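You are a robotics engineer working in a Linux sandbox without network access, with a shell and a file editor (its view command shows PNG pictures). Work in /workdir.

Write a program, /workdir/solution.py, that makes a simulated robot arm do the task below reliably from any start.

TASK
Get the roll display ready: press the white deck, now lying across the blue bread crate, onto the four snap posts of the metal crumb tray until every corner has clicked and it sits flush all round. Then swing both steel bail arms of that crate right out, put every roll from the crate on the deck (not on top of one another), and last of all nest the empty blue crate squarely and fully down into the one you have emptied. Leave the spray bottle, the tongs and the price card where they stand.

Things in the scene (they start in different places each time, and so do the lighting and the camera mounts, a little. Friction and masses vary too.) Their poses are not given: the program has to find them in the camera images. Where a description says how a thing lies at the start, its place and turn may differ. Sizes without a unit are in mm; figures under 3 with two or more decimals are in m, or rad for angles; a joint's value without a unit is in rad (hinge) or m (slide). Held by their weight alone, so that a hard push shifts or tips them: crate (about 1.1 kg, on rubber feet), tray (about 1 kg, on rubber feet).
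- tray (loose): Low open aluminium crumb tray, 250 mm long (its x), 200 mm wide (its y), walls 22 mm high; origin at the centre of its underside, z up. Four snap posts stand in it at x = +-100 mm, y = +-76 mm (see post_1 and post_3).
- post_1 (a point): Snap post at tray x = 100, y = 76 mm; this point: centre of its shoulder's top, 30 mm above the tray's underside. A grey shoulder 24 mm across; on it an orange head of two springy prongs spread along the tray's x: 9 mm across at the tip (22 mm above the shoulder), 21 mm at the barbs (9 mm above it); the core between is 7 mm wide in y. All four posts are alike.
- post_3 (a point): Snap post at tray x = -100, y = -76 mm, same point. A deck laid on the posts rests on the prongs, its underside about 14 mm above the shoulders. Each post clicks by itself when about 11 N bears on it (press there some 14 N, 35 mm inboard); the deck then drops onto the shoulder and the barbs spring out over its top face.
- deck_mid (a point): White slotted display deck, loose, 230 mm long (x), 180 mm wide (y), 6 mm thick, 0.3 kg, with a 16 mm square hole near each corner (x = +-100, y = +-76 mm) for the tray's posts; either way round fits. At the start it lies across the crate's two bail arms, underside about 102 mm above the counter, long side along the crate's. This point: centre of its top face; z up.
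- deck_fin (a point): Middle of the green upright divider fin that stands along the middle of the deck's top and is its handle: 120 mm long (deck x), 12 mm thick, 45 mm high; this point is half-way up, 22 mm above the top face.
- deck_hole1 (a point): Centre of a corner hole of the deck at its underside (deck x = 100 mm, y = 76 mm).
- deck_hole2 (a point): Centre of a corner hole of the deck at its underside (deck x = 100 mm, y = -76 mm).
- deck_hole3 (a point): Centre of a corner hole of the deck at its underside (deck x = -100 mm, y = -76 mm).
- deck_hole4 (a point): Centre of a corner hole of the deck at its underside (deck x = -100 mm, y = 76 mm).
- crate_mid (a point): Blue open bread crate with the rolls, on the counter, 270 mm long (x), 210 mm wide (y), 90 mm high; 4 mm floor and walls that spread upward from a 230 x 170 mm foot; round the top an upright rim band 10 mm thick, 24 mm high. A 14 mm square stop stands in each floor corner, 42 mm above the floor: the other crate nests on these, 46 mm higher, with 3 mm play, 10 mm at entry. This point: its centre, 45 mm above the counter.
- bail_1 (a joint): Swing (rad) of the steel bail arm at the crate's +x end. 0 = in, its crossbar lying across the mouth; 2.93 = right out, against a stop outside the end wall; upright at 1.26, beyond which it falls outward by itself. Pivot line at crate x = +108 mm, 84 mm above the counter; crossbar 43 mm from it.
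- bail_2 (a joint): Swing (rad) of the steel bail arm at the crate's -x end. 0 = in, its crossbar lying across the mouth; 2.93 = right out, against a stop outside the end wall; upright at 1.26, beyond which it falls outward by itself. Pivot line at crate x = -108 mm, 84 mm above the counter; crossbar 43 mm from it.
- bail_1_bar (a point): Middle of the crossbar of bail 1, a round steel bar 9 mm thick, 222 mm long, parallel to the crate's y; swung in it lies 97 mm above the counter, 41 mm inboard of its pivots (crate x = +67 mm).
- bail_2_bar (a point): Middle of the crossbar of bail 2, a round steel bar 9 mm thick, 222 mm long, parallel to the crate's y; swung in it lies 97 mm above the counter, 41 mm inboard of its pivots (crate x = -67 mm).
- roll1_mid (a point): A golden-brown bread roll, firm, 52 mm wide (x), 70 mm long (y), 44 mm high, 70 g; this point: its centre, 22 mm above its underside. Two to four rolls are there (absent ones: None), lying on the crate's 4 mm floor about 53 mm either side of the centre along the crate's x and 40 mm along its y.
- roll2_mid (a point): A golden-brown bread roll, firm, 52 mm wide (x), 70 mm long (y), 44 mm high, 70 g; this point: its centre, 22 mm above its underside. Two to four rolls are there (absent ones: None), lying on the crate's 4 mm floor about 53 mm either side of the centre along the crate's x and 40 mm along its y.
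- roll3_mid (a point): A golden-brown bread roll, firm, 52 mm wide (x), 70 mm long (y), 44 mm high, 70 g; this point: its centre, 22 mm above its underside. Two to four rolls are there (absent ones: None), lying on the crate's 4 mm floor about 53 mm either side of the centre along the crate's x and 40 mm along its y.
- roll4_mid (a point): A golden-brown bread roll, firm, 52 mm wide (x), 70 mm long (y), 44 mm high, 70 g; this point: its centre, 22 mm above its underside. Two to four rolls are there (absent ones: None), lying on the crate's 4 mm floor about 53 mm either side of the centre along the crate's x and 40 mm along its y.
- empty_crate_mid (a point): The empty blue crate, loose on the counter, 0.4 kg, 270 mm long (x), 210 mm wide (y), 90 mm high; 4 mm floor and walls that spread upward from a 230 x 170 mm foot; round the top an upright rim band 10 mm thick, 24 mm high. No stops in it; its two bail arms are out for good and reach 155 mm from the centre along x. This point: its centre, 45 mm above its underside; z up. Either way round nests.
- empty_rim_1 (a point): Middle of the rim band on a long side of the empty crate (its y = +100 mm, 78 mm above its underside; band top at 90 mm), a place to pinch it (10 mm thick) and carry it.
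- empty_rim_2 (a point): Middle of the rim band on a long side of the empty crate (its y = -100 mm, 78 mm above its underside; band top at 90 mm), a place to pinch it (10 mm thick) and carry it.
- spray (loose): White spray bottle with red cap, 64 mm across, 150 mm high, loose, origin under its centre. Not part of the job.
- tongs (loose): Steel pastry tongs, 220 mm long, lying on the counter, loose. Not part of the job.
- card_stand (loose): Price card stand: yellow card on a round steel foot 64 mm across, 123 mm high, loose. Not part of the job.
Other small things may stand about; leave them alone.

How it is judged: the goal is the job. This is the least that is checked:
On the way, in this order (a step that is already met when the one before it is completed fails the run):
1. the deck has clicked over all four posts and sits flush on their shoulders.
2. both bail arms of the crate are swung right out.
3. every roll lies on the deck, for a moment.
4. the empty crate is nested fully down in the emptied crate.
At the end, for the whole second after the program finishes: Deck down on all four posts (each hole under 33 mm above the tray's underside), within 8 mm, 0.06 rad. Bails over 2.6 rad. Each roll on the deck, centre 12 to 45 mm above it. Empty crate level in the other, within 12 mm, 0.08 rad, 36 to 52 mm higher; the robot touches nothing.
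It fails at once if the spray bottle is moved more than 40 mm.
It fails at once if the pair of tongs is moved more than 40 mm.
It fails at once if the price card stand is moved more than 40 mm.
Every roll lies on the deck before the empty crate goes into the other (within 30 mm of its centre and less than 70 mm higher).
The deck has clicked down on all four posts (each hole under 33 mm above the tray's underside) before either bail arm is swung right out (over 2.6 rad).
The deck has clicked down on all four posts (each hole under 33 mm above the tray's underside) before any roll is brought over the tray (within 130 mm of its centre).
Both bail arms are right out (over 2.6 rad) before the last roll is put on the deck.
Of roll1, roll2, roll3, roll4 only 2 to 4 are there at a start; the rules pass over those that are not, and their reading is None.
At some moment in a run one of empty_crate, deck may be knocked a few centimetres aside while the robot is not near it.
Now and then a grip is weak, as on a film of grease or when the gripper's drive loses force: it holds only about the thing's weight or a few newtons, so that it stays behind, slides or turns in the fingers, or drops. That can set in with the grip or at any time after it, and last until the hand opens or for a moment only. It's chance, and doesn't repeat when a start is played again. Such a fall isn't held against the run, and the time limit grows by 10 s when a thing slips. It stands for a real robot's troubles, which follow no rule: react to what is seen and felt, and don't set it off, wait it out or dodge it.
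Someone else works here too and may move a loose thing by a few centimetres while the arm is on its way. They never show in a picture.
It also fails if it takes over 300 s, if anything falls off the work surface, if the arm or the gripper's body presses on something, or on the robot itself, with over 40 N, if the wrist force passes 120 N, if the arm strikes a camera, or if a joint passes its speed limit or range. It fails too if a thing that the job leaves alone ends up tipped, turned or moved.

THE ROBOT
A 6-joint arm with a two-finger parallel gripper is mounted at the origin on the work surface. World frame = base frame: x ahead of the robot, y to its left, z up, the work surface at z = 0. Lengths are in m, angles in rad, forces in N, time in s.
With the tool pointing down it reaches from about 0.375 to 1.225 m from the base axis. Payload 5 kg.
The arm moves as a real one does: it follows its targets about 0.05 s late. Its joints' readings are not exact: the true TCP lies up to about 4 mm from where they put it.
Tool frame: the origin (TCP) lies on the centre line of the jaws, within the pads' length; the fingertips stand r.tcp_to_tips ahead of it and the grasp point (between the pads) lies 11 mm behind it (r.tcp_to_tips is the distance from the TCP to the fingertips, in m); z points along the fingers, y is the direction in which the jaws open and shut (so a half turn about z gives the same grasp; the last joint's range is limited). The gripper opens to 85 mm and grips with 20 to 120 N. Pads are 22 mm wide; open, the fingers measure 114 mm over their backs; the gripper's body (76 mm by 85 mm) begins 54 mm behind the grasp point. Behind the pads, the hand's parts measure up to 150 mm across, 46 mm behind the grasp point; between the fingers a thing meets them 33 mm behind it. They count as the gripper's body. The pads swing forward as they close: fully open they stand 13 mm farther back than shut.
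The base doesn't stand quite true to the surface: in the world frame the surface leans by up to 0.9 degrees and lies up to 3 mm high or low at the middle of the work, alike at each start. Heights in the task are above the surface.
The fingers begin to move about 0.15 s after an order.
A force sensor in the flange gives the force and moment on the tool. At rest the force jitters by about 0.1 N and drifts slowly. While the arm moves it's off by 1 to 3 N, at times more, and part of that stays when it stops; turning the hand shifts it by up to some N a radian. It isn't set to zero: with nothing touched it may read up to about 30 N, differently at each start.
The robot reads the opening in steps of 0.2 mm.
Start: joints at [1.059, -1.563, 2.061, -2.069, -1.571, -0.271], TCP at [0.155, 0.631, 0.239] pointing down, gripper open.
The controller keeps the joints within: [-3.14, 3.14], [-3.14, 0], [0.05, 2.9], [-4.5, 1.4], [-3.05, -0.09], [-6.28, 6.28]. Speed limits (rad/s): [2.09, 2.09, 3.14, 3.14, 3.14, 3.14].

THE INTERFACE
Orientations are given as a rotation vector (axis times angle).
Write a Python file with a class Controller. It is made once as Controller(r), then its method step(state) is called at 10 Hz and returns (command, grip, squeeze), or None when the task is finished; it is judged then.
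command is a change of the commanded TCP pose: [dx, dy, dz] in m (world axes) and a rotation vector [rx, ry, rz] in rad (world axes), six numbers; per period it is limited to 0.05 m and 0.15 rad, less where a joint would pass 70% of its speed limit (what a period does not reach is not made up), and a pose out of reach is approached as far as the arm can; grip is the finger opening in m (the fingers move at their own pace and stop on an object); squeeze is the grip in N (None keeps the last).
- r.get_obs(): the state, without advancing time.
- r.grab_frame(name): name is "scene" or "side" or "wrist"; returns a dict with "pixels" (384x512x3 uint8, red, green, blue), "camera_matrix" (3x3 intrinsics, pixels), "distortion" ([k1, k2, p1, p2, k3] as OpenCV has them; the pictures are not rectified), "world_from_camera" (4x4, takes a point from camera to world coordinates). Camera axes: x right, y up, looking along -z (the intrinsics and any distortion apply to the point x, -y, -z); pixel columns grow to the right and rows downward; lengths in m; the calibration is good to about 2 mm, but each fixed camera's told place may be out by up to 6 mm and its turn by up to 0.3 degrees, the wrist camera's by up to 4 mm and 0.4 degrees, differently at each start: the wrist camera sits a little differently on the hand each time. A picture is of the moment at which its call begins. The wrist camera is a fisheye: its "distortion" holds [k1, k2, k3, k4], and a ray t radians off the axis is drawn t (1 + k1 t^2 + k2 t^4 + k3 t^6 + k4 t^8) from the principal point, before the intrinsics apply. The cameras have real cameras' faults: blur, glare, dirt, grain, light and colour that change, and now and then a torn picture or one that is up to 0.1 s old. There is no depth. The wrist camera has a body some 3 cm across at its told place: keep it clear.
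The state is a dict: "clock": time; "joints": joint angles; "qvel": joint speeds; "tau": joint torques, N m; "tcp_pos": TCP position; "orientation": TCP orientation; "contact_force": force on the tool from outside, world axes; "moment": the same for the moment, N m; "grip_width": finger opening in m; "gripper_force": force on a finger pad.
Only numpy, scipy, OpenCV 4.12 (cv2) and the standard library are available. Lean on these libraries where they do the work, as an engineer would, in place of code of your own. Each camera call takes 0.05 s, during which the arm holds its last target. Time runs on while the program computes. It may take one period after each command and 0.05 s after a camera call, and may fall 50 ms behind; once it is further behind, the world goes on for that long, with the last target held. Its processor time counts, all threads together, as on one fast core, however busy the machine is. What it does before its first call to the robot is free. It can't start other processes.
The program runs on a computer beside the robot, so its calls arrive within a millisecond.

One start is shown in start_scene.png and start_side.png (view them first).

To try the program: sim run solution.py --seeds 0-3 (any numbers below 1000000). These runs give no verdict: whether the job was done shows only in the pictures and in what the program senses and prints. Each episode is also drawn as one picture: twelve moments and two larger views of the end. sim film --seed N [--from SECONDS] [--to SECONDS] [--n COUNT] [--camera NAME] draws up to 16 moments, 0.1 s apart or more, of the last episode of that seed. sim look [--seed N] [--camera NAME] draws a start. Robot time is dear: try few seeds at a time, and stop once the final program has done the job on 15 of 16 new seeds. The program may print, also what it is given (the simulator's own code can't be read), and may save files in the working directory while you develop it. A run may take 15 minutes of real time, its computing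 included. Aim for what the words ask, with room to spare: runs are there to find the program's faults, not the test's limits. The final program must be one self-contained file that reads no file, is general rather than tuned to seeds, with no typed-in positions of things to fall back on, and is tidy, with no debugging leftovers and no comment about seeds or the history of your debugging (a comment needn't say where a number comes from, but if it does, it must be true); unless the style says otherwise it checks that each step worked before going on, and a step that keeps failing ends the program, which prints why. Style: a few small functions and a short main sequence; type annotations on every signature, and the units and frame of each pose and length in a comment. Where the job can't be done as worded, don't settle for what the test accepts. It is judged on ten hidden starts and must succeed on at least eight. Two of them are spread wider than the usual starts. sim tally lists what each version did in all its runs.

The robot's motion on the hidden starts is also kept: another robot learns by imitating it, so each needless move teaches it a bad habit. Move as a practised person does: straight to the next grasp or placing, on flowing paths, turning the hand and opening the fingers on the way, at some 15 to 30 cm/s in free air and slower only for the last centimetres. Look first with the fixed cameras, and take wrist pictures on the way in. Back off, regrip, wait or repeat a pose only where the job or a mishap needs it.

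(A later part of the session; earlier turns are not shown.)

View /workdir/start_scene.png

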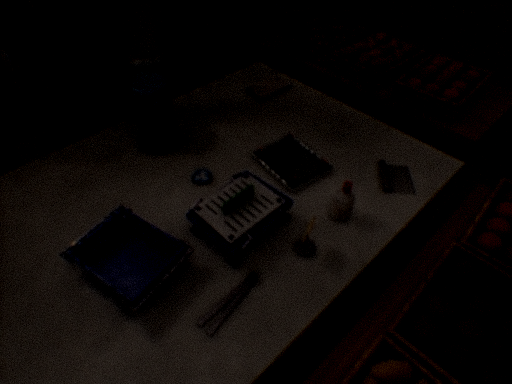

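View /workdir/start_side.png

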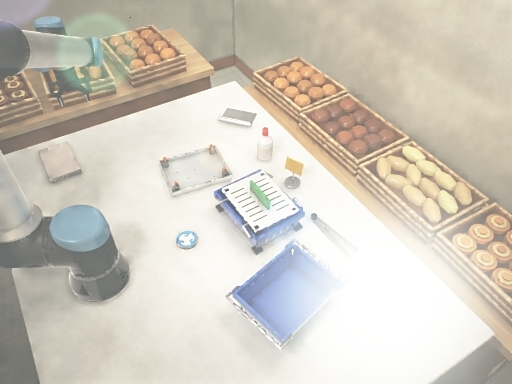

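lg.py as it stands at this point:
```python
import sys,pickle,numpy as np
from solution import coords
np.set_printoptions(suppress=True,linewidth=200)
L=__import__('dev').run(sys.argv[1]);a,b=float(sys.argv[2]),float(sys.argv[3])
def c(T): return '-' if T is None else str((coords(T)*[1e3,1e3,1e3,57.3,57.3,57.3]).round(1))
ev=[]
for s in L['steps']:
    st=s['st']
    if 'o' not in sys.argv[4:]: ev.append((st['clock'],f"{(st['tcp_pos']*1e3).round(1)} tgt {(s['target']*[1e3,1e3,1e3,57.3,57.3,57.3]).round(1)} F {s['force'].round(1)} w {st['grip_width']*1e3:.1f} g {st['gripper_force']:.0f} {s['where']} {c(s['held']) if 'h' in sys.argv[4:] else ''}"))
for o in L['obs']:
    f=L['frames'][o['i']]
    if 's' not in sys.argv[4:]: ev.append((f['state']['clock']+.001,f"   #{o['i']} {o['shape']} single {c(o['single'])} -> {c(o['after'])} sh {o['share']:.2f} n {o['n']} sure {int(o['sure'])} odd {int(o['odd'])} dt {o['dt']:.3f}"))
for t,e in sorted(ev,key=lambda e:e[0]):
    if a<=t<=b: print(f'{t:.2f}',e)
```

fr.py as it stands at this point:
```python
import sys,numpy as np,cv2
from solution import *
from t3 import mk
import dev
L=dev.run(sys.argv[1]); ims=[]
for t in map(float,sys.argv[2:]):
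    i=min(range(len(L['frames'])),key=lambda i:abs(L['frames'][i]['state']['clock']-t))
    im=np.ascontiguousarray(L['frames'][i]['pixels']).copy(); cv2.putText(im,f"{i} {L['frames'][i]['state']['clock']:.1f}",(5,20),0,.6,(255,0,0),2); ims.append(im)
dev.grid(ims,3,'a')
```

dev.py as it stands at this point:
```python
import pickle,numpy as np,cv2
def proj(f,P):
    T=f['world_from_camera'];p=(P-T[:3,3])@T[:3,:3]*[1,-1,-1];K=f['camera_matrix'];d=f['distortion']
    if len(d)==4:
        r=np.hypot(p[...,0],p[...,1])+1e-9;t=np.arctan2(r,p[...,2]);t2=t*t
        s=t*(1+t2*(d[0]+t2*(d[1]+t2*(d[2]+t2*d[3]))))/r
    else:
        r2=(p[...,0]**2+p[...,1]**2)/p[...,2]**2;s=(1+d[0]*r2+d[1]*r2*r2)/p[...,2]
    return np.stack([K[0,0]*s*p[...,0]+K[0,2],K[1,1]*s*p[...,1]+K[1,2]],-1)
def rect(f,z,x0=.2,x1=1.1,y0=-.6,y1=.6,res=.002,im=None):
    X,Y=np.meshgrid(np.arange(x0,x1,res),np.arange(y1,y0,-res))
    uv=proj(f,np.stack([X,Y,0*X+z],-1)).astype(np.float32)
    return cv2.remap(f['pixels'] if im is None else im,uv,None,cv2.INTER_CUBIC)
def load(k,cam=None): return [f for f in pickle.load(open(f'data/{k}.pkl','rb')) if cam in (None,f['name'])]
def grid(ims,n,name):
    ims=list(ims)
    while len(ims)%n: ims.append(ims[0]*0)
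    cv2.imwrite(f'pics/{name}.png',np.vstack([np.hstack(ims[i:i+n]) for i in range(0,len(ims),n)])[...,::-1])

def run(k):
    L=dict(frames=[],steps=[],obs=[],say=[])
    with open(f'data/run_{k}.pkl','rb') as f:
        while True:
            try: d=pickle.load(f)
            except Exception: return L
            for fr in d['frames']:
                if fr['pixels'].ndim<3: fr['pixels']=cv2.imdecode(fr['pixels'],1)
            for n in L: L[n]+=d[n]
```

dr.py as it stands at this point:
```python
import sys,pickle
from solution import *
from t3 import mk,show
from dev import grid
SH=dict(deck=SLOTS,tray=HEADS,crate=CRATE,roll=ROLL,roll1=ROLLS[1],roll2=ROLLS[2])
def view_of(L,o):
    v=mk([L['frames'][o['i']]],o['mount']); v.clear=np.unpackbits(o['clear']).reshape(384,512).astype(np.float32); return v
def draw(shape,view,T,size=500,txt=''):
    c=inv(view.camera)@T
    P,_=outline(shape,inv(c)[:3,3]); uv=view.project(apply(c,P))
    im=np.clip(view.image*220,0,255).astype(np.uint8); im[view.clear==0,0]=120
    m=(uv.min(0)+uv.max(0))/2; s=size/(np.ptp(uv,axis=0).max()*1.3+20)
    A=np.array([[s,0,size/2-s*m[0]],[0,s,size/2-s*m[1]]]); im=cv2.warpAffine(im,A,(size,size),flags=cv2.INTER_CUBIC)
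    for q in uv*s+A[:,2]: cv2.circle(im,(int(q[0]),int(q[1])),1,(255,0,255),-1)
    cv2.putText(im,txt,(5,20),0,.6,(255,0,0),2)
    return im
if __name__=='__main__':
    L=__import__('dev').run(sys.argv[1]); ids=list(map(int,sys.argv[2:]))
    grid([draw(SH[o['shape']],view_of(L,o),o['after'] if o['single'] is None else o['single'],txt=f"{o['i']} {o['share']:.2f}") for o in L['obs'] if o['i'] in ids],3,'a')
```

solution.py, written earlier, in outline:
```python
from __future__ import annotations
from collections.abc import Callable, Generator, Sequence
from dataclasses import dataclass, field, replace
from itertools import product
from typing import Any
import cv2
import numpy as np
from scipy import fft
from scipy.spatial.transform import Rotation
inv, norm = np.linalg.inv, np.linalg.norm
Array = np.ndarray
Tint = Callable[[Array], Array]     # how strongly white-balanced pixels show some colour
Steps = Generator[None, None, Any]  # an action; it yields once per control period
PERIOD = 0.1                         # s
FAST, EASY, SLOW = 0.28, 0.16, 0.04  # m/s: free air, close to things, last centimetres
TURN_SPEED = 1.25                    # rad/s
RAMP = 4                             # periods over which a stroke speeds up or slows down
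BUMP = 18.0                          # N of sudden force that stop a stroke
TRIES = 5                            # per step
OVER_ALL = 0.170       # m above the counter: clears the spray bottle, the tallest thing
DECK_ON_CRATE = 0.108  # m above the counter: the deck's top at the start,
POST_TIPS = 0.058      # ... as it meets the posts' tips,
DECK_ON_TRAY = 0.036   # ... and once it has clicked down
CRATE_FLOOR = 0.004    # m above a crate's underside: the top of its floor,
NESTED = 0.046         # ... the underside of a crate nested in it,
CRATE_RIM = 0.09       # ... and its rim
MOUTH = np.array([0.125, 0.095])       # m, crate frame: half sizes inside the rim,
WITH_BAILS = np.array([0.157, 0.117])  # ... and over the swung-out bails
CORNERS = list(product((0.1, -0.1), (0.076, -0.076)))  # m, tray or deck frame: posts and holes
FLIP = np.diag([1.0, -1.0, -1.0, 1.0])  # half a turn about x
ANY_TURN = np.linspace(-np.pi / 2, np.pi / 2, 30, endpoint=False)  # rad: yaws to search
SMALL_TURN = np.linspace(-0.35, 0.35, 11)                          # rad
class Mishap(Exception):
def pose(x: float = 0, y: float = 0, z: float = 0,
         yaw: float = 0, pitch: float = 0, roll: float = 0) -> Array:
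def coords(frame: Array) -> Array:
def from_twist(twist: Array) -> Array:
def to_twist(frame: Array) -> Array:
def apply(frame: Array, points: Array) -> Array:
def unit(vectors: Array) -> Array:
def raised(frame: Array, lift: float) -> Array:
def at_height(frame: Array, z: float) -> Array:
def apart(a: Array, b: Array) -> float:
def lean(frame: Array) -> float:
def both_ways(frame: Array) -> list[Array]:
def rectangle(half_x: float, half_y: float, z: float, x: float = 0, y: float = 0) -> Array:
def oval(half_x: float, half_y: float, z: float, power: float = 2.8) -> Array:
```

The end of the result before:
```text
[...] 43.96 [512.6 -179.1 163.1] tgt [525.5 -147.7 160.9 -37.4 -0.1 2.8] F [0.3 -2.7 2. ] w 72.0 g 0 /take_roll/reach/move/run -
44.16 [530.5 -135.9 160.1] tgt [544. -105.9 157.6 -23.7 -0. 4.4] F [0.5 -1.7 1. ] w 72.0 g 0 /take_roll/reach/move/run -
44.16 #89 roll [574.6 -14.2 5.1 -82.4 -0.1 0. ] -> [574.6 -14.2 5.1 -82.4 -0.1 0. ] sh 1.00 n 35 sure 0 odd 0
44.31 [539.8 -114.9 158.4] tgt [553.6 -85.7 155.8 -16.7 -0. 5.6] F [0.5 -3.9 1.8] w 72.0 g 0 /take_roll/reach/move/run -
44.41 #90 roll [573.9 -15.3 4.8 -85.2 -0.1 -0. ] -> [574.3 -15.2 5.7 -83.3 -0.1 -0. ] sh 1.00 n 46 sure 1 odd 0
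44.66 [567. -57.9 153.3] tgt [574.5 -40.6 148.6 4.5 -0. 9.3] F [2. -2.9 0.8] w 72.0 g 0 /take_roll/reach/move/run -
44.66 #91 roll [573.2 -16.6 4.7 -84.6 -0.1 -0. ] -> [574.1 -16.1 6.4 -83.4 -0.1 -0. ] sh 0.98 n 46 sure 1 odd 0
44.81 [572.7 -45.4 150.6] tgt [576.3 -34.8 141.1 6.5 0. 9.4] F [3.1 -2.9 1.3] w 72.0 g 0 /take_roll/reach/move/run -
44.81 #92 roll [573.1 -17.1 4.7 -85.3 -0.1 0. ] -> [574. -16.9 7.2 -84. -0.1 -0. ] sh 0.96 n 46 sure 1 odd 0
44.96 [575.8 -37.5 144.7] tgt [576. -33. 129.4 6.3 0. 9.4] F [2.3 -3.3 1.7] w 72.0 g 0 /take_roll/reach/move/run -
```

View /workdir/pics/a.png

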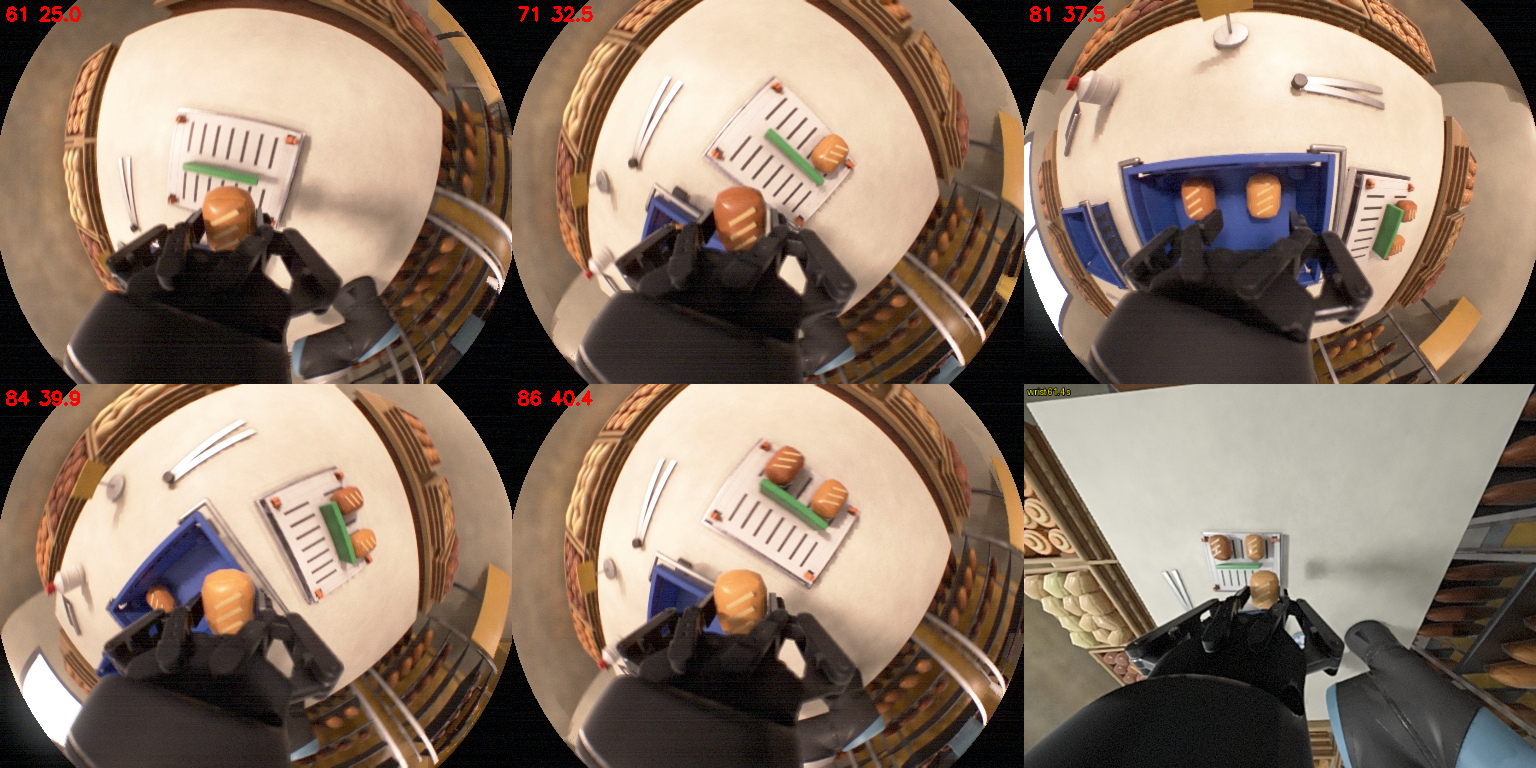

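```bash
cd /workdir && python3 lg.py 60c6 41 43.3 h | ./sq | cut -c1-230;  python3 lg.py 60c6 54 71 h | ./sq | cut -c1-230 | awk '/#/||NR%3==0'; python3 fr.py 60c6 41.9 42.3 42.7 43 56.5 57.3; cat t3.py | head -20
```

View /workdir/pics/a.png

```text
41.04 [295. 411.3 78.9] tgt [294.8 411.2 78.7 -90.7 0.2 -0.1] F [-1.6 0.5 6.2] w 8.0 g 99 /pinch/grip -
41.14 [295. 411.3 78.9] tgt [294.8 411.2 85. -90.7 0.2 -0.1] F [-0.8 0.8 5.3] w 8.0 g 98 /bring_crate/lift/move/run [0.2 99.7 -76.3 -0. -0. -0. ]
41.24 [294.6 411. 81.8] tgt [294.8 411.2 97.7 -90.7 0.2 -0.1] F [0.5 1.3 -3.2] w 7.8 g 98 /bring_crate/lift/move/run [-0. 100. -78.6 0.1 0.2 -0.6]
41.24 #88 crate [515.9 16.8 1. 93.7 0. 0. ] -> [515.9 16.8 1. 93.7 0. 0. ] sh 0.86 n 91 sure 0 odd 0
41.39 [294.2 410.7 91.2] tgt [294.8 411.2 116.8 -90.7 0.2 -0.1] F [-0.2 0.5 -4.6] w 7.8 g 98 /bring_crate/lift/move/run [-0. 100. -78.6 0.1 0.2 -0.6]
41.49 [294.3 410.8 107.3] tgt [294.8 411.2 142.2 -90.7 0.2 -0.1] F [0.1 0.7 -4.6] w 7.8 g 98 /bring_crate/lift/move/run [-0.1 99.6 -78.8 0.2 0.3 -0.7]
41.49 #89 crate [517.2 17.3 0.7 93.5 0. 0. ] -> [516.8 17. 0.7 93.7 0. 0. ] sh 0.73 n 83 sure 1 odd 0
41.64 [294. 410.6 129.5] tgt [294.8 411.2 167.6 -90.7 0.2 -0.1] F [-0.1 -1.1 -4.6] w 7.8 g 98 /bring_crate/lift/move/run [-0.1 99.6 -78.8 0.2 0.3 -0.7]
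41.74 [294.5 411. 155.3] tgt [294.8 411.2 193. -90.7 0.2 -0.1] F [0.2 -0.9 -2.6] w 7.8 g 98 /bring_crate/lift/move/run [-0.1 99.8 -78.8 0.2 0.3 -0.7]
41.74 #90 crate [517.1 18.2 0.8 92.8 0.1 0. ] -> [517.2 17.3 0.6 93.3 0. 0. ] sh 0.65 n 62 sure 1 odd 0
41.89 [294.1 410.7 180.5] tgt [294.8 411.2 218.4 -90.7 0.2 -0.1] F [-0.4 -1.2 -5.6] w 7.8 g 98 /bring_crate/lift/move/run [-0.1 99.8 -78.8 0.2 0.3 -0.7]
41.99 [294.5 411. 206.2] tgt [296.7 404.5 237.3 -90.6 0.2 -0.1] F [0.1 -0.6 -3. ] w 7.8 g 98 /bring_crate/carry/move/run [-0.2 99.7 -78.7 0.2 0.3 -0.7]
41.99 #91 crate [519.6 14.9 0.3 93.8 0.1 0. ] -> [517.8 17.4 0.6 93.5 0.1 0. ] sh 0.78 n 76 sure 1 odd 0
42.14 [295.4 407.3 228.1] tgt [300.5 391.1 249.5 -90.4 0. -0.1] F [-1.4 0.8 -5.3] w 7.8 g 98 /bring_crate/carry/move/run [-0.9 100. -77.3 0.2 0.8 -0.5]
42.14 #92 crate [518.7 14.8 0.3 93.8 0.1 0. ] -> [517.4 17.7 0.9 93.5 0.1 0. ] sh 0.81 n 82 sure 1 odd 0
42.29 [298.5 397.1 243.5] tgt [306.3 371.1 255.2 -90.1 -0.2 -0.1] F [0.3 0.7 -4.1] w 7.8 g 98 /bring_crate/carry/move/run [-0.9 100. -77.3 0.2 0.8 -0.5]
42.39 [303.6 380.3 252.5] tgt [313.9 344.4 254.4 -89.6 -0.4 -0. ] F [0.4 2.4 -2.6] w 7.8 g 98 /bring_crate/carry/move/run [-0.9 100. -77.3 0.2 0.8 -0.5]
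42.39 #93 crate [517. 15.3 0.6 93.9 0.1 0. ] -> [516.9 17.7 1.3 93.6 0.1 0.1] sh 1.00 n 93 sure 1 odd 0
42.54 [310.5 356.5 254.7] tgt [321.5 317.6 253.7 -89.1 -0.6 0. ] F [-0.7 1.8 -2.6] w 7.8 g 98 /bring_crate/carry/move/run [-0.9 100. -77.3 0.2 0.8 -0.5]
42.64 [317.9 329.7 253.7] tgt [329.2 290.9 253.2 -88.7 -0.6 0.1] F [1. 0.5 -3.8] w 7.8 g 98 /bring_crate/carry/move/run [-0.9 100. -77.3 0.2 0.8 -0.5]
42.64 #94 crate [515.4 14.8 0.6 94.3 0.1 0. ] -> [516.5 17.5 1.5 93.6 0.1 0.1] sh 1.00 n 79 sure 1 odd 0
42.90 [325.5 303.1 253. ] tgt [336.8 264.1 252.7 -88.2 -0.7 0.2] F [-0.3 2.3 -3.6] w 7.8 g 98 /bring_crate/carry/move/run [-0.9 100. -77.3 0.2 0.8 -0.5]
42.90 #95 crate [514.8 17.3 0.7 93.6 0.1 0. ] -> [515.8 18.2 1.9 93.5 0.1 0.1] sh 1.00 n 70 sure 1 odd 0
43.11 [333.2 276.4 252.5] tgt [333.2 276.4 252.5 -88.4 -0.7 0.1] F [0.6 1.5 -2.5] w 7.8 g 98 back_off [-0.9 100. -77.3 0.2 0.8 -0.5]
43.21 [334.7 270.4 252. ] tgt [332.1 280.1 252.5 -88.5 -0.6 0.1] F [0.4 -1. -3.4] w 7.8 g 98 /put_back/move/run [-0.9 100. -77.3 0.2 0.8 -0.5]
54.21 #105 crate [400. 411.2 -0.9 -90.5 0.7 0.1] -> [397.5 411. 1.6 -90.7 0.4 0.1] sh 0.99 n 95 sure 1 odd 0
54.46 #106 crate [400.3 411.2 -1. -90.5 0.7 0.3] -> [397.6 411.1 1.6 -90.7 0.4 0.2] sh 0.98 n 94 sure 1 odd 0
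54.81 [297.2 411.4 113.9] tgt [297.3 411.5 108.2 -90.7 0.4 0.2] F [0.2 0.4 6.2] w 40.0 g 0 /reach/move/run -
55.11 [297.3 411.5 102.6] tgt [297.3 411.6 97.3 -90.7 0.4 0.2] F [-0. 1.2 6. ] w 40.0 g 0 /reach/move/run -
55.41 [297.3 411.6 91.7] tgt [297.3 411.6 86.4 -90.7 0.4 0.2] F [0.7 0.3 5.8] w 40.0 g 0 /reach/move/run -
55.71 [297.3 411.6 81.2] tgt [297.4 411.7 78.2 -90.7 0.4 0.2] F [0.4 0.6 5.2] w 40.0 g 0 /reach/run -
56.01 [297.3 411.7 77.3] tgt [297.4 411.7 77.3 -90.7 0.4 0.2] F [0.1 0.6 5.4] w 34.0 g 0 /pinch/grip -
56.31 [297.6 411.9 77.5] tgt [297.4 411.7 83.7 -90.7 0.4 0.2] F [-0.1 0.8 8.7] w 8.0 g 98 /bring_crate/lift/move/run [0.2 99.7 -76.3 -0. -0. -0. ]
56.41 #107 crate [516.3 16.8 1. 93.7 0.1 0. ] -> [516.3 16.8 1. 93.7 0.1 0. ] sh 0.80 n 85 sure 0 odd 0
56.56 [296.7 411.3 89.9] tgt [297.4 411.7 115.6 -90.7 0.4 0.2] F [-0.3 0.4 -0.1] w 8.0 g 98 /bring_crate/lift/move/run [-0.2 100.1 -78.1 0.2 0. -0.5]
56.66 #108 crate [517.6 17.3 0.6 93.4 0. 0. ] -> [517. 17.3 0.8 93.6 0. 0. ] sh 0.71 n 80 sure 1 odd 0
56.81 [296.6 411.2 128.4] tgt [297.4 411.7 166.6 -90.7 0.4 0.2] F [-0.1 0.6 -2. ] w 8.0 g 98 /bring_crate/lift/move/run [-0.3 99.8 -77.9 0.2 0.1 -0.5]
56.91 #109 crate [517.3 18. 0.8 92.8 0.1 0. ] -> [517.4 17.6 0.7 93.2 0. 0. ] sh 0.61 n 59 sure 1 odd 0
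57.06 [296.7 411.3 179.6] tgt [297.4 411.7 217.7 -90.7 0.4 0.2] F [0.8 -0.5 -1.9] w 8.0 g 98 /bring_crate/lift/move/run [-0.2 100.2 -78. 0.3 0. -0.5]
57.16 #110 crate [519.3 15. 0.4 93.7 0.1 0. ] -> [517.7 17.7 0.8 93.4 0.1 0. ] sh 0.74 n 72 sure 1 odd 0
57.31 [297.9 407.8 227.5] tgt [303. 390.4 247. -90.6 0.3 -0.5] F [-0.5 0.8 -0.4] w 8.0 g 98 /bring_crate/carry/move/run [-7.6 103.4 -63.8 1.4 0.3 2.2]
57.31 #111 crate [518.4 14.4 0.4 93.9 0.1 0. ] -> [517.2 17.8 1.2 93.5 0.1 0. ] sh 0.78 n 76 sure 1 odd 0
57.56 [306. 378.8 248.9] tgt [316.1 341. 247.9 -90.4 0.1 -1.8] F [-0.4 1.9 1.7] w 8.0 g 98 /bring_crate/carry/move/run [-7.6 103.4 -63.8 1.4 0.3 2.2]
57.56 #112 crate [516.1 16.6 0.6 93.7 0.1 0. ] -> [516.2 18.7 1.8 93.4 0.1 0. ] sh 0.96 n 88 sure 1 odd 0
57.81 [320. 325.6 246.1] tgt [331.1 286.1 244.7 -89.8 -0.1 -2.4] F [0.8 2.1 2. ] w 8.0 g 98 /bring_crate/carry/move/run [-7.6 103.4 -63.8 1.4 0.3 2.2]
57.81 #113 crate [513.4 17.6 0.9 93.9 0.1 0.1] -> [515. 19.3 2.3 93.4 0.1 0.1] sh 1.00 n 78 sure 1 odd 0
58.06 [335. 271.4 244. ] tgt [346. 232.5 243.6 -88.9 -0.3 -2.3] F [0.5 2.6 1.8] w 8.0 g 98 /bring_crate/carry/move/run [-7.6 103.4 -63.8 1.4 0.3 2.2]
58.06 #114 crate [513.6 16.7 0.7 94. 0.1 0. ] -> [514.6 19.2 2.4 93.4 0. 0.1] sh 1.00 n 63 sure 1 odd 0
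58.31 [349.9 217.9 242.9] tgt [360.9 178.9 242.6 -88.1 -0.4 -2.3] F [-0.1 1.1 0.1] w 8.0 g 98 /bring_crate/carry/move/run [-7.6 103.4 -63.8 1.4 0.3 2.2]
58.31 #115 crate [513.3 17.2 0.7 93.7 0.1 0. ] -> [514.4 19. 2.5 93.4 -0. 0.1] sh 1.00 n 48 sure 1 odd 0
58.56 [364.9 164.4 241.9] tgt [375.9 125.3 241.5 -87.7 -0.5 -2.2] F [0.1 1.9 0.9] w 8.0 g 98 /bring_crate/carry/move/run [-7.6 103.4 -63.8 1.4 0.3 2.2]
58.56 #116 crate - -> [514.4 19. 2.5 93.4 -0. 0.1] sh 0.00 n 0 sure 0 odd 0
58.81 [379.8 110.9 240.8] tgt [390.8 71.7 240.5 -87.7 -0.5 -2.2] F [0.8 1.5 0.2] w 8.0 g 98 /bring_crate/carry/move/run [-7.6 103.4 -63.8 1.4 0.3 2.2]
58.81 #117 crate - -> [514.4 19. 2.5 93.4 -0. 0.1] sh 0.00 n 0 sure 0 odd 0
59.06 [394.8 57.3 239.8] tgt [403.9 24.7 236. -87.7 -0.5 -2.2] F [-0.3 3. 0.7] w 8.0 g 98 /bring_crate/carry/move/run [-7.6 103.4 -63.8 1.4 0.3 2.2]
59.46 [408.6 7.6 222.4] tgt [409.5 4.6 203.2 -87.7 -0.5 -2.2] F [0.8 0.8 1.4] w 8.0 g 98 /bring_crate/carry/move/run [-7.6 103.4 -63.8 1.4 0.3 2.2]
59.86 [409.3 4.6 182.5] tgt [409.5 4.5 170.8 -87.7 -0.5 -2.2] F [0.8 0.2 3. ] w 8.0 g 98 /lower_crate/set_down/run [-7.6 103.4 -63.8 1.4 0.3 2.2]
60.16 [409.1 4.7 165. ] tgt [409.5 4.5 160.8 -87.7 -0.5 -2.2] F [0.4 0.4 1.4] w 8.0 g 98 /lower_crate/set_down/press [-7.6 103.4 -63.8 1.4 0.3 2.2]
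60.46 [409.1 4.7 155.5] tgt [409.5 4.5 151.2 -87.7 -0.5 -2.2] F [0.7 1.8 1.7] w 8.0 g 98 /lower_crate/set_down/press [-7.6 103.4 -63.8 1.4 0.3 2.2]
60.76 [409.4 4.9 141.9] tgt [409.2 5. 134.7 -87.7 -0.5 -2.2] F [-3.8 6.8 11.1] w 8.0 g 101 /lower_crate/press [-7.6 103.4 -63.8 1.4 0.3 2.2]
61.06 [409.9 5.6 131.8] tgt [409.9 5.6 131.8 -87.7 -0.6 -2.1] F [-21.8 17.4 59.4] w 8.0 g 120 /lower_crate/release/grip -
61.36 [410. 5.5 132. ] tgt [409.9 5.6 138. -87.7 -0.6 -2.1] F [0.4 -0.4 4. ] w 28.5 g 0 /lower_crate/release/move/run -
61.66 [409.8 5.6 160.3] tgt [409.9 5.6 194.3 -87.7 -0.6 -2.1] F [-0. -0.7 3.2] w 29.9 g 0 /lower_crate/release/move/run -
61.96 [410.2 5.5 220.3] tgt [409.9 5.6 231.8 -87.7 -0.6 -2.1] F [0. -0.4 4.4] w 29.9 g 0 /run -
62.06 #122 crate [508.3 8.3 61.4 -85.8 -4.4 0.4] -> [508.3 8.3 61.4 -85.8 -4.4 0.4] sh 0.93 n 80 sure 0 odd 0
62.21 [410.1 5.5 232. ] tgt [410.1 5.5 232. -87.7 -0.6 -2.1] F [0.7 -0.3 4.6] w 29.9 g 0 back_off/grip -
62.21 #123 crate [508.8 8.4 61.1 -85.7 -4.3 0.6] -> [508.5 8.3 61.3 -85.8 -4.5 0.4] sh 0.97 n 83 sure 1 odd 0
62.46 [410.1 5.5 232. ] tgt [410.1 5.5 232. -87.7 -0.6 -2.1] F [1.1 -0. 4.8] w 35.9 g 0 back_off/grip -
62.76 [409.5 6.9 235. ] tgt [408.3 10.7 242.3 -86.8 -2.5 -0.9] F [1.7 -1.2 4. ] w 42.0 g 0 /reach/move/run -
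62.76 #124 crate [508.4 8.4 61.5 -85.7 -4.4 0.4] -> [508.4 8.2 61.4 -85.8 -4.5 0.2] sh 0.94 n 85 sure 1 odd 0
62.91 #125 crate [508.4 8.5 61.6 -85.7 -4.3 0.6] -> [508.5 8.2 61.3 -85.8 -4.6 0.2] sh 0.94 n 82 sure 1 odd 0
63.16 #126 crate [508.1 8.8 61.9 -85.7 -4.3 0.7] -> [509.1 8.2 60.5 -85.7 -4.5 0.6] sh 0.93 n 82 sure 1 odd 0
63.41 #127 crate [507.6 8.9 61.9 -85.7 -4.2 0.6] -> [509.7 8.2 59.7 -85.7 -4.4 1. ] sh 0.91 n 79 sure 1 odd 0
63.66 #128 crate [507.3 8.9 61.9 -85.8 -4.3 0.6] -> [510.2 8.1 59. -85.6 -4.4 1. ] sh 0.91 n 78 sure 1 odd 0
63.91 #129 crate [506.7 9. 62. -85.7 -4.2 0.5] -> [510.3 8.2 58.7 -85.7 -4.4 0.7] sh 0.90 n 76 sure 1 odd 0
64.16 #130 crate [507.1 8.8 61.2 -85.7 -4.3 0.5] -> [510.3 8.2 58.5 -85.8 -4.5 0.3] sh 0.90 n 74 sure 1 odd 0
64.51 [409.3 9.5 170.2] tgt [409.5 9.1 164.6 -85.8 -4.5 0.3] F [1.2 -0.8 4.7] w 40.0 g 0 /reach/move/run -
64.81 [409.5 8.7 159. ] tgt [409.6 8.3 153.7 -85.8 -4.5 0.3] F [0.8 -0.5 4.8] w 40.0 g 0 /reach/move/run -
65.11 [409.7 7.8 148.1] tgt [409.7 7.4 142.9 -85.8 -4.5 0.3] F [1.6 -0.4 4.6] w 40.0 g 0 /reach/move/run -
65.41 [409.7 7. 137.7] tgt [409.8 6.8 134.7 -85.8 -4.5 0.3] F [0.4 -0.3 5.2] w 40.0 g 0 /reach/run -
65.71 [409.8 6.7 133.7] tgt [409.8 6.7 133.8 -85.8 -4.5 0.3] F [0.7 0.3 5. ] w 34.0 g 0 /pinch/grip -
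66.01 [409.9 6.7 134. ] tgt [409.8 6.7 137.3 -85.8 -4.5 0.3] F [-2.1 0.9 10.6] w 8.0 g 98 /bring_crate/lift/move/run [-0.1 99.8 -76.2 -0. 0. -0. ]
66.11 #131 crate - -> [509.9 15.3 1.5 93.7 0.1 0. ] sh 0.00 n 0 sure 0 odd 0
66.26 [409.2 6.9 140.4] tgt [409.8 6.7 154.7 -85.8 -4.5 0.3] F [1.6 -0.1 -0.4] w 7.8 g 98 /bring_crate/lift/move/run [-0.1 99.8 -76.2 -0. 0. -0. ]
66.36 #132 crate - -> [509.9 15.3 1.5 93.7 0.1 0. ] sh 0.00 n 0 sure 0 odd 0
66.51 [409.3 7.3 159.7] tgt [410.1 7.9 172.1 -86.1 -2.3 0.1] F [0.7 0.7 -2.4] w 7.8 g 98 /lower_crate/set_down/run [-0.1 99.8 -76.2 -0. 0. -0. ]
66.86 [410.1 8.9 175.4] tgt [410.4 9.1 172.4 -86.3 -0.1 -0. ] F [0. 0. 0.] w 7.8 g 98 /lower_crate/set_down/press [-0.1 99.8 -76.2 -0. 0. -0. ]
67.16 [410. 9.2 167. ] tgt [410.4 9.1 162.8 -86.3 -0.1 -0. ] F [-0.4 0.5 1.7] w 7.8 g 98 /lower_crate/set_down/press [-0.1 99.8 -76.2 -0. 0. -0. ]
67.46 [410.1 9.2 156.1] tgt [410.4 9.1 147.6 -86.3 -0.1 -0. ] F [-0.7 1.5 0.1] w 7.8 g 98 /lower_crate/press [-0.1 99.8 -76.2 -0. 0. -0. ]
67.76 [410. 9.3 137.9] tgt [410.4 9.1 129.6 -86.3 -0.1 -0. ] F [-0.7 0.7 0.9] w 7.8 g 98 /lower_crate/press [-0.1 99.8 -76.2 -0. 0. -0. ]
68.06 [410.1 9.2 126.5] tgt [410.4 9.1 124.2 -86.3 -0.1 -0. ] F [-0.5 0.7 3.4] w 7.8 g 98 /lower_crate/press [-0.1 99.8 -76.2 -0. 0. -0. ]
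68.36 [411.9 8.6 124.5] tgt [411.2 8.8 124.1 -86.3 -0.2 0.1] F [-2.1 1.3 16.7] w 7.8 g 100 /lower_crate/release/grip -
68.66 [411. 8.9 127.2] tgt [411.2 8.8 142.9 -86.3 -0.2 0.1] F [-0.6 0.9 4.3] w 29.9 g 0 /lower_crate/release/move/run -
68.96 [411.2 8.8 174.8] tgt [411.2 8.8 205.4 -86.3 -0.2 0.1] F [-0.1 0.3 5.1] w 29.9 g 0 /run -
69.26 [411.5 8.7 221.7] tgt [411.2 8.8 224.1 -86.3 -0.2 0.1] F [-0.1 0.9 5.3] w 29.9 g 0 /confirm -
69.26 #134 crate [509.4 15.3 48. -86. 0.4 0.6] -> [509.4 15.3 48. -86. 0.4 0.6] sh 1.00 n 87 sure 0 odd 0
69.41 #135 crate [509.5 15.5 48.1 -86.1 0.4 0.5] -> [509.8 15.4 47.6 -85.9 0.5 0.9] sh 1.00 n 87 sure 1 odd 0
import time,sys
from solution import *
from dev import load,grid,rect
def mk(fs,mount=np.eye(4)):
    st=fs[0]['state'];return View(fs,from_twist(np.r_[st['tcp_pos'],st['orientation']])@FLIP,st['grip_width'],mount)
def show(T): c=coords(T); return f"{(c[:3]*1000).round(1)} {np.degrees(c[3:]).round(1)}"
if __name__=='__main__':
  ims=[]
  for k in range(12):
    vs=[mk(load(f'cap{k}',c)[:3]) for c in('side','scene')]
    t=time.process_time()
    d=search_counter([FIN],vs,.108,[]);e=search_counter([CRATE],vs,0,[d]);tr=search_counter([HEADS,SHOULDERS],vs,0,[d,e])
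    print(k,show(d),show(e),show(tr),round(time.process_time()-t,2))
    im=np.clip(vs[0].image*200,0,255).astype(np.uint8)
    for sh,T in((SLOTS,d),(CRATE,e),(HEADS,tr)):
        c=inv(vs[0].camera)@T
        for q in vs[0].project(apply(c,outline(sh,inv(c)[:3,3])[0])): im[int(np.clip(q[1],0,383)),int(q[0])]=(255,0,255)
    ims.append(im)
  grid(ims,4,'a')
  # single-camera margins
```

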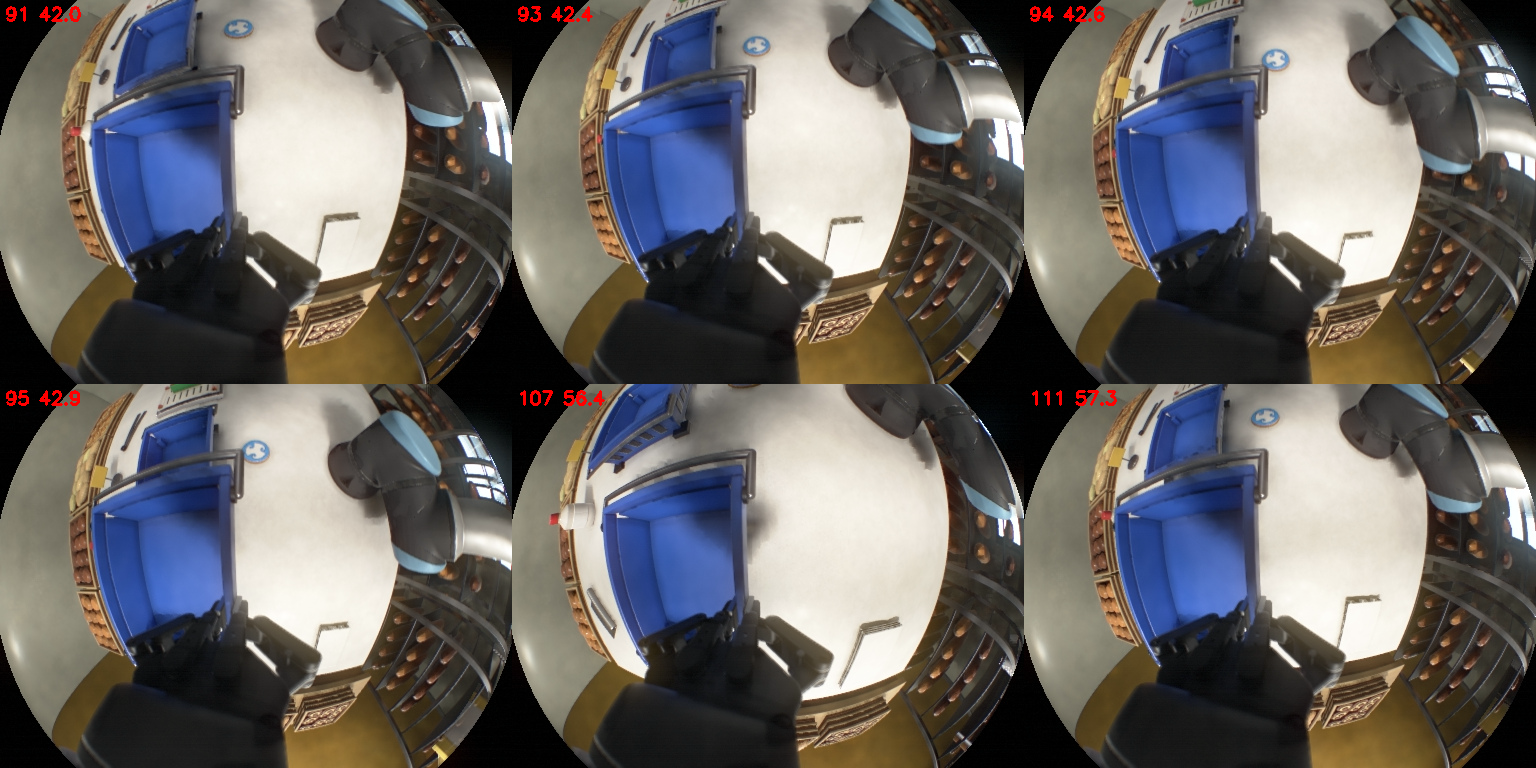

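```bash
cd /workdir && cat > t20.py <<'E'
import dev,time
from solution import *
from t3 import mk,show
from dr import draw
np.set_printoptions(suppress=True)
ims=[]
for h in ('60c6','d601'):
    L=dev.run(h); mount=L['obs'][-1]['mount']
    crate=[o['after'] for o in L['obs'] if o['shape']=='crate'][12]
    prev=0
    for s in L['steps']:
        fr=range(prev,s['nf']); prev=s['nf']
        if s['held'] is None: continue
        for i in fr:
            v=mk([L['frames'][i]],mount)
            if 'lay_roll' in s['where']:
                for off in (pose(),pose(.012),pose(-.012),pose(z=.012)):
                    g=off@pose(z=-.018,yaw=-np.pi/2); sh=replace(ROLL,parts=[apply(g,p) for p in ROLL.parts]); t=time.process_time()
                    r=measure(sh,v,v.hand,np.array([.01,.002,.005,.01,.01,.01]),(8,5,3,2),v.hand)
                    print(h,i,'-' if r is None else f"{(coords(inv(v.hand)@r.frame@g)[:3]*1e3).round(1)} {r.share:.2f} {len(r.points)}",end=' | ')
                    if r and i%5==0 and off[0,3]==0==off[2,3]: ims.append(draw(sh,v,r.frame,300))
                print()
            elif 'bring_crate' in s['where']:
                g=pose(0,.0997,-.0763); sh=replace(CRATE,parts=[apply(g,p) for p in CRATE.parts],faint=CRATE.faint+g[2,3])
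                play = np.array([0.004, 0.002, 0.005, 0.03, 0.06, 0.015])
                for m in (0,1):
                    if m: v.hide(crate,np.r_[rectangle(*WITH_BAILS,CRATE_RIM),rectangle(*WITH_BAILS,0)])
                    r=measure(sh,v,v.hand,play,(8,5,3,2),v.hand)
                    print(h,i,'%.2f'%apart(v.hand@g,crate),'-' if r is None else f"{show(inv(v.hand)@r.frame@g)} {r.share:.2f} {len(r.points)}",end=' | ')
                print()
dev.grid(ims[:10],5,'a')
E
python3 t20.py
```

```text
60c6 59 - | 60c6 59 - | 60c6 59 - | 60c6 59 - | 
60c6 60 - | 60c6 60 - | 60c6 60 - | 60c6 60 - | 
60c6 61 - | 60c6 61 - | 60c6 61 - | 60c6 61 - | 
60c6 62 - | 60c6 62 - | 60c6 62 - | 60c6 62 - | 
60c6 71 - | 60c6 71 - | 60c6 71 - | 60c6 71 - | 
60c6 72 - | 60c6 72 - | 60c6 72 - | 60c6 72 - | 
60c6 73 - | 60c6 73 - | 60c6 73 - | 60c6 73 - | 
60c6 74 - | 60c6 74 - | 60c6 74 - | 60c6 74 - | 
60c6 88 0.41 [  0.  100.  -78.6] [ 0.1  0.2 -0.6] 0.89 71 | 60c6 88 0.41 [  0.  100.  -78.6] [ 0.1  0.2 -0.6] 0.89 71 | 
60c6 89 0.41 [ -0.1  99.7 -78.9] [ 0.1  0.2 -0.7] 0.81 65 | 60c6 89 0.41 [ -0.1  99.7 -78.9] [ 0.1  0.2 -0.7] 0.81 65 | 
60c6 90 0.41 [ -0.   99.6 -78.8] [ 0.1  0.1 -0.7] 0.80 64 | 60c6 90 0.41 [  0.   99.6 -78.8] [ 0.1  0.1 -0.7] 0.80 60 | 
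60c6 91 0.41 [ -0.1  99.8 -78.7] [ 0.1  0.2 -0.7] 0.81 65 | 60c6 91 0.41 [ -0.   99.8 -78.7] [ 0.2  0.3 -0.7] 0.78 51 | 
60c6 92 0.41 [ -0.9  99.7 -77.2] [ 0.3  0.5 -0.5] 0.78 62 | 60c6 92 0.41 [ -0.8  99.7 -77.3] [ 0.2  0.5 -0.5] 0.73 46 | 
60c6 93 0.38 [ -0.4  99.4 -77.5] [ 0.2  0.  -0.5] 0.61 52 | 60c6 93 0.38 [ -0.5  99.4 -77.5] [ 0.2  0.  -0.5] 0.70 44 | 
60c6 94 0.33 [  1.4  97.6 -75. ] [ 1.1  0.6 -2.3] 0.65 62 | 60c6 94 0.33 [ -0.5  99.7 -78.2] [-0.   0.1 -0.3] 0.70 44 | 
60c6 95 0.30 [  1.2  97.7 -75.3] [ 1.1  0.5 -2.2] 0.62 61 | 60c6 95 0.30 [ -0.5  99.5 -78.4] [-0.1  0.  -0.3] 0.69 44 | 
60c6 107 0.41 [ -0.3 100.  -78.1] [ 0.2  0.  -0.5] 0.85 67 | 60c6 107 0.41 [ -0.3 100.  -78.1] [ 0.2  0.  -0.5] 0.85 67 | 
60c6 108 0.41 [ -0.4  99.8 -78. ] [ 0.2  0.1 -0.5] 0.80 63 | 60c6 108 0.41 [ -0.4  99.8 -78. ] [ 0.2  0.1 -0.5] 0.80 63 | 
60c6 109 0.42 [ -0.3 100.1 -78. ] [ 0.2 -0.  -0.4] 0.81 64 | 60c6 109 0.42 [ -0.3 100.1 -78. ] [ 0.2 -0.  -0.4] 0.81 64 | 
60c6 110 0.42 [ -0.7 100.  -77.5] [ 0.2  0.3 -0.4] 0.80 63 | 60c6 110 0.42 [ -0.7 100.  -77.6] [ 0.2  0.3 -0.4] 0.75 47 | 
60c6 111 0.41 [ -0.6  99.5 -77.2] [ 0.3 -0.1 -0.4] 0.70 56 | 60c6 111 0.41 [ -0.6  99.6 -77.3] [ 0.3 -0.1 -0.4] 0.68 44 | 
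60c6 112 0.38 - | 60c6 112 0.38 [ -0.9  99.9 -76.9] [ 0.3 -0.1 -0.3] 0.70 45 | 
60c6 113 0.33 [  1.1  97.7 -73.9] [ 1.3  0.4 -2.2] 0.65 62 | 60c6 113 0.33 [ -0.6  99.9 -77. ] [ 0.3 -0.  -0.3] 0.71 44 | 
60c6 114 0.27 [  0.9  97.7 -73.8] [ 1.3  0.6 -2.2] 0.62 61 | 60c6 114 0.27 [ -0.9  99.8 -76.9] [ 0.3  0.1 -0.4] 0.71 44 | 
60c6 115 0.22 - | 60c6 115 0.22 [ -0.8  99.7 -77.3] [ 0.1 -0.2 -0.2] 0.69 42 | 
60c6 116 0.16 [  0.5  98.1 -74.4] [ 1.2  0.2 -1.9] 0.63 60 | 60c6 116 0.16 [ -0.7  99.4 -77.1] [ 0.1 -0.2 -0.2] 0.93 42 | 
60c6 117 0.11 [  0.4  98.2 -74.5] [ 1.2  0.3 -1.9] 0.61 59 | 60c6 117 0.11 - | 
60c6 118 0.05 [ -0.8  99.  -76.9] [ 0.3  0.  -0.4] 0.85 66 | 60c6 118 0.05 - | 
60c6 119 0.03 [ -1.1  98.2 -76.8] [ 0.2  0.1 -0.3] 0.91 71 | 60c6 119 0.03 [ -0.7  99.7 -77.1] [ 0.2  0.1 -0.4] 0.98 60 | 
60c6 120 0.00 [ -1.7  97.1 -76.1] [ 0.2  0.2 -0.2] 0.91 71 | 60c6 120 0.00 [ -0.9  99.7 -76.9] [ 0.2  0.1 -0.3] 0.95 60 | 
60c6 131 0.00 [  0.4  97.1 -77.9] [ 0.1 -0.3 -0.7] 0.85 69 | 60c6 131 0.00 - | 
60c6 132 0.00 [  0.5  96.5 -78.2] [ 0.1 -1.  -0.7] 0.88 70 | 60c6 132 0.00 [  1.3  98.9 -78.9] [ 0.1 -1.  -0.8] 0.95 60 | 
d601 58 - | d601 58 - | d601 58 - | d601 58 - | 
d601 59 - | d601 59 - | d601 59 - | d601 59 - | 
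d601 60 - | d601 60 - | d601 60 - | d601 60 - | 
d601 61 - | d601 61 - | d601 61 - | d601 61 - | 
d601 69 - | d601 69 - | d601 69 - | d601 69 - | 
d601 70 - | d601 70 - | d601 70 - | d601 70 - | 
d601 71 - | d601 71 - | d601 71 - | d601 71 - | 
d601 72 - | d601 72 - | d601 72 - | d601 72 - | 
d601 73 - | d601 73 - | d601 73 - | d601 73 - | 
d601 82 - | d601 82 - | d601 82 - | d601 82 - | 
d601 83 - | d601 83 - | d601 83 - | d601 83 - | 
d601 84 - | d601 84 - | d601 84 - | d601 84 - | 
d601 85 - | d601 85 - | d601 85 - | d601 85 - | 
d601 86 - | d601 86 - | d601 86 - | d601 86 - | 
d601 87 - | d601 87 - | d601 87 - | d601 87 - | 
d601 95 - | d601 95 - | d601 95 - | d601 95 - | 
d601 96 - | d601 96 - | d601 96 - | d601 96 - | 
d601 97 - | d601 97 - | d601 97 - | d601 97 - | 
d601 98 - | d601 98 - | d601 98 - | d601 98 - | 
d601 99 - | d601 99 - | d601 99 - | d601 99 - | 
d601 113 0.45 [  1.4 102.  -78.6] [-0.2  0.1 -0.4] 0.97 80 | d601 113 0.45 [  1.4 102.  -78.6] [-0.2  0.1 -0.4] 0.97 80 | 
d601 114 0.45 [  1.2 101.7 -78.8] [-0.1  0.2 -0.5] 0.93 80 | d601 114 0.45 [  1.2 101.7 -78.8] [-0.1  0.2 -0.5] 0.93 80 | 
d601 115 0.45 [ -6.5 104.4 -65.2] [0.9 2.1 1.9] 0.88 70 | d601 115 0.45 [ -6.5 104.4 -65.2] [0.9 2.1 1.9] 0.88 70 | 
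d601 116 0.45 [  1.9 101.2 -78.5] [-0.5  0.  -0.2] 0.69 68 | d601 116 0.45 [  5.8 101.5 -77.7] [-0.3  0.  -0.9] 0.90 75 | 
d601 117 0.45 [  0.8 101.3 -78.5] [ 0.1  0.2 -0.7] 0.86 71 | d601 117 0.45 [  4.7  99.9 -76.5] [ 0.3  0.2 -1.9] 0.83 68 | 
d601 118 0.42 [  0.9 101.  -77.6] [ 0.1  0.1 -0.6] 0.74 68 | d601 118 0.42 [  1.6 100.4 -76.3] [ 0.5  0.3 -1.5] 0.83 61 | 
d601 119 0.36 [  2.   99.4 -75.7] [ 0.7  0.3 -1.9] 0.81 69 | d601 119 0.36 [  1.1 101.1 -77.6] [ 0.2  0.1 -0.9] 0.77 50 | 
d601 120 0.31 [  2.1  99.4 -75.9] [ 0.6  0.4 -1.9] 0.72 64 | d601 120 0.31 [  1.6 100.5 -77.3] [ 0.2  0.2 -1.1] 0.78 47 | 
d601 121 0.25 [  2.6  99.4 -76.4] [ 0.6  0.3 -1.7] 0.68 60 | d601 121 0.25 [  0.9  98.7 -77.6] [ 0.   0.1 -0.6] 0.62 39 | 
d601 122 0.20 [  2.2  99.8 -76.3] [ 0.6  0.3 -1.8] 0.70 62 | d601 122 0.20 [  0.6  99.  -78. ] [-0.1 -0.  -0.4] 0.69 37 | 
d601 123 0.14 - | d601 123 0.14 [  0.2  99.2 -78.2] [-0.2  0.1 -0.3] 0.79 40 | 
d601 124 0.08 [  1.2 100.9 -78.1] [ 0.1  0.2 -0.7] 0.84 68 | d601 124 0.08 [  0.5  98.9 -77.8] [-0.1  0.2 -0.5] 0.96 45 | 
d601 125 0.03 [  1.1 101.3 -78.5] [-0.2  0.2 -0.4] 0.88 71 | d601 125 0.03 [  0.6  99.5 -78.1] [-0.2  0.3 -0.4] 0.95 61 | 
d601 126 0.00 [  1.  100.7 -78.4] [-0.1  0.2 -0.4] 0.80 67 | d601 126 0.00 [  0.4  99.4 -78.1] [-0.2  0.1 -0.3] 0.92 61 | 
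Traceback (most recent call last):
  File "/workdir/t20.py", line 31, in <module>
    dev.grid(ims[:10],5,'a')
    ~~~~~~~~^^^^^^^^^^^^^^^^
  File "/workdir/dev.py", line 18, in grid
    cv2.imwrite(f'pics/{name}.png',np.vstack([np.hstack(ims[i:i+n]) for i in range(0,len(ims),n)])[...,::-1])
                                   ~~~~~~~~~^^^^^^^^^^^^^^^^^^^^^^^^^^^^^^^^^^^^^^^^^^^^^^^^^^^^^^
ValueError: need at least one array to concatenate
```

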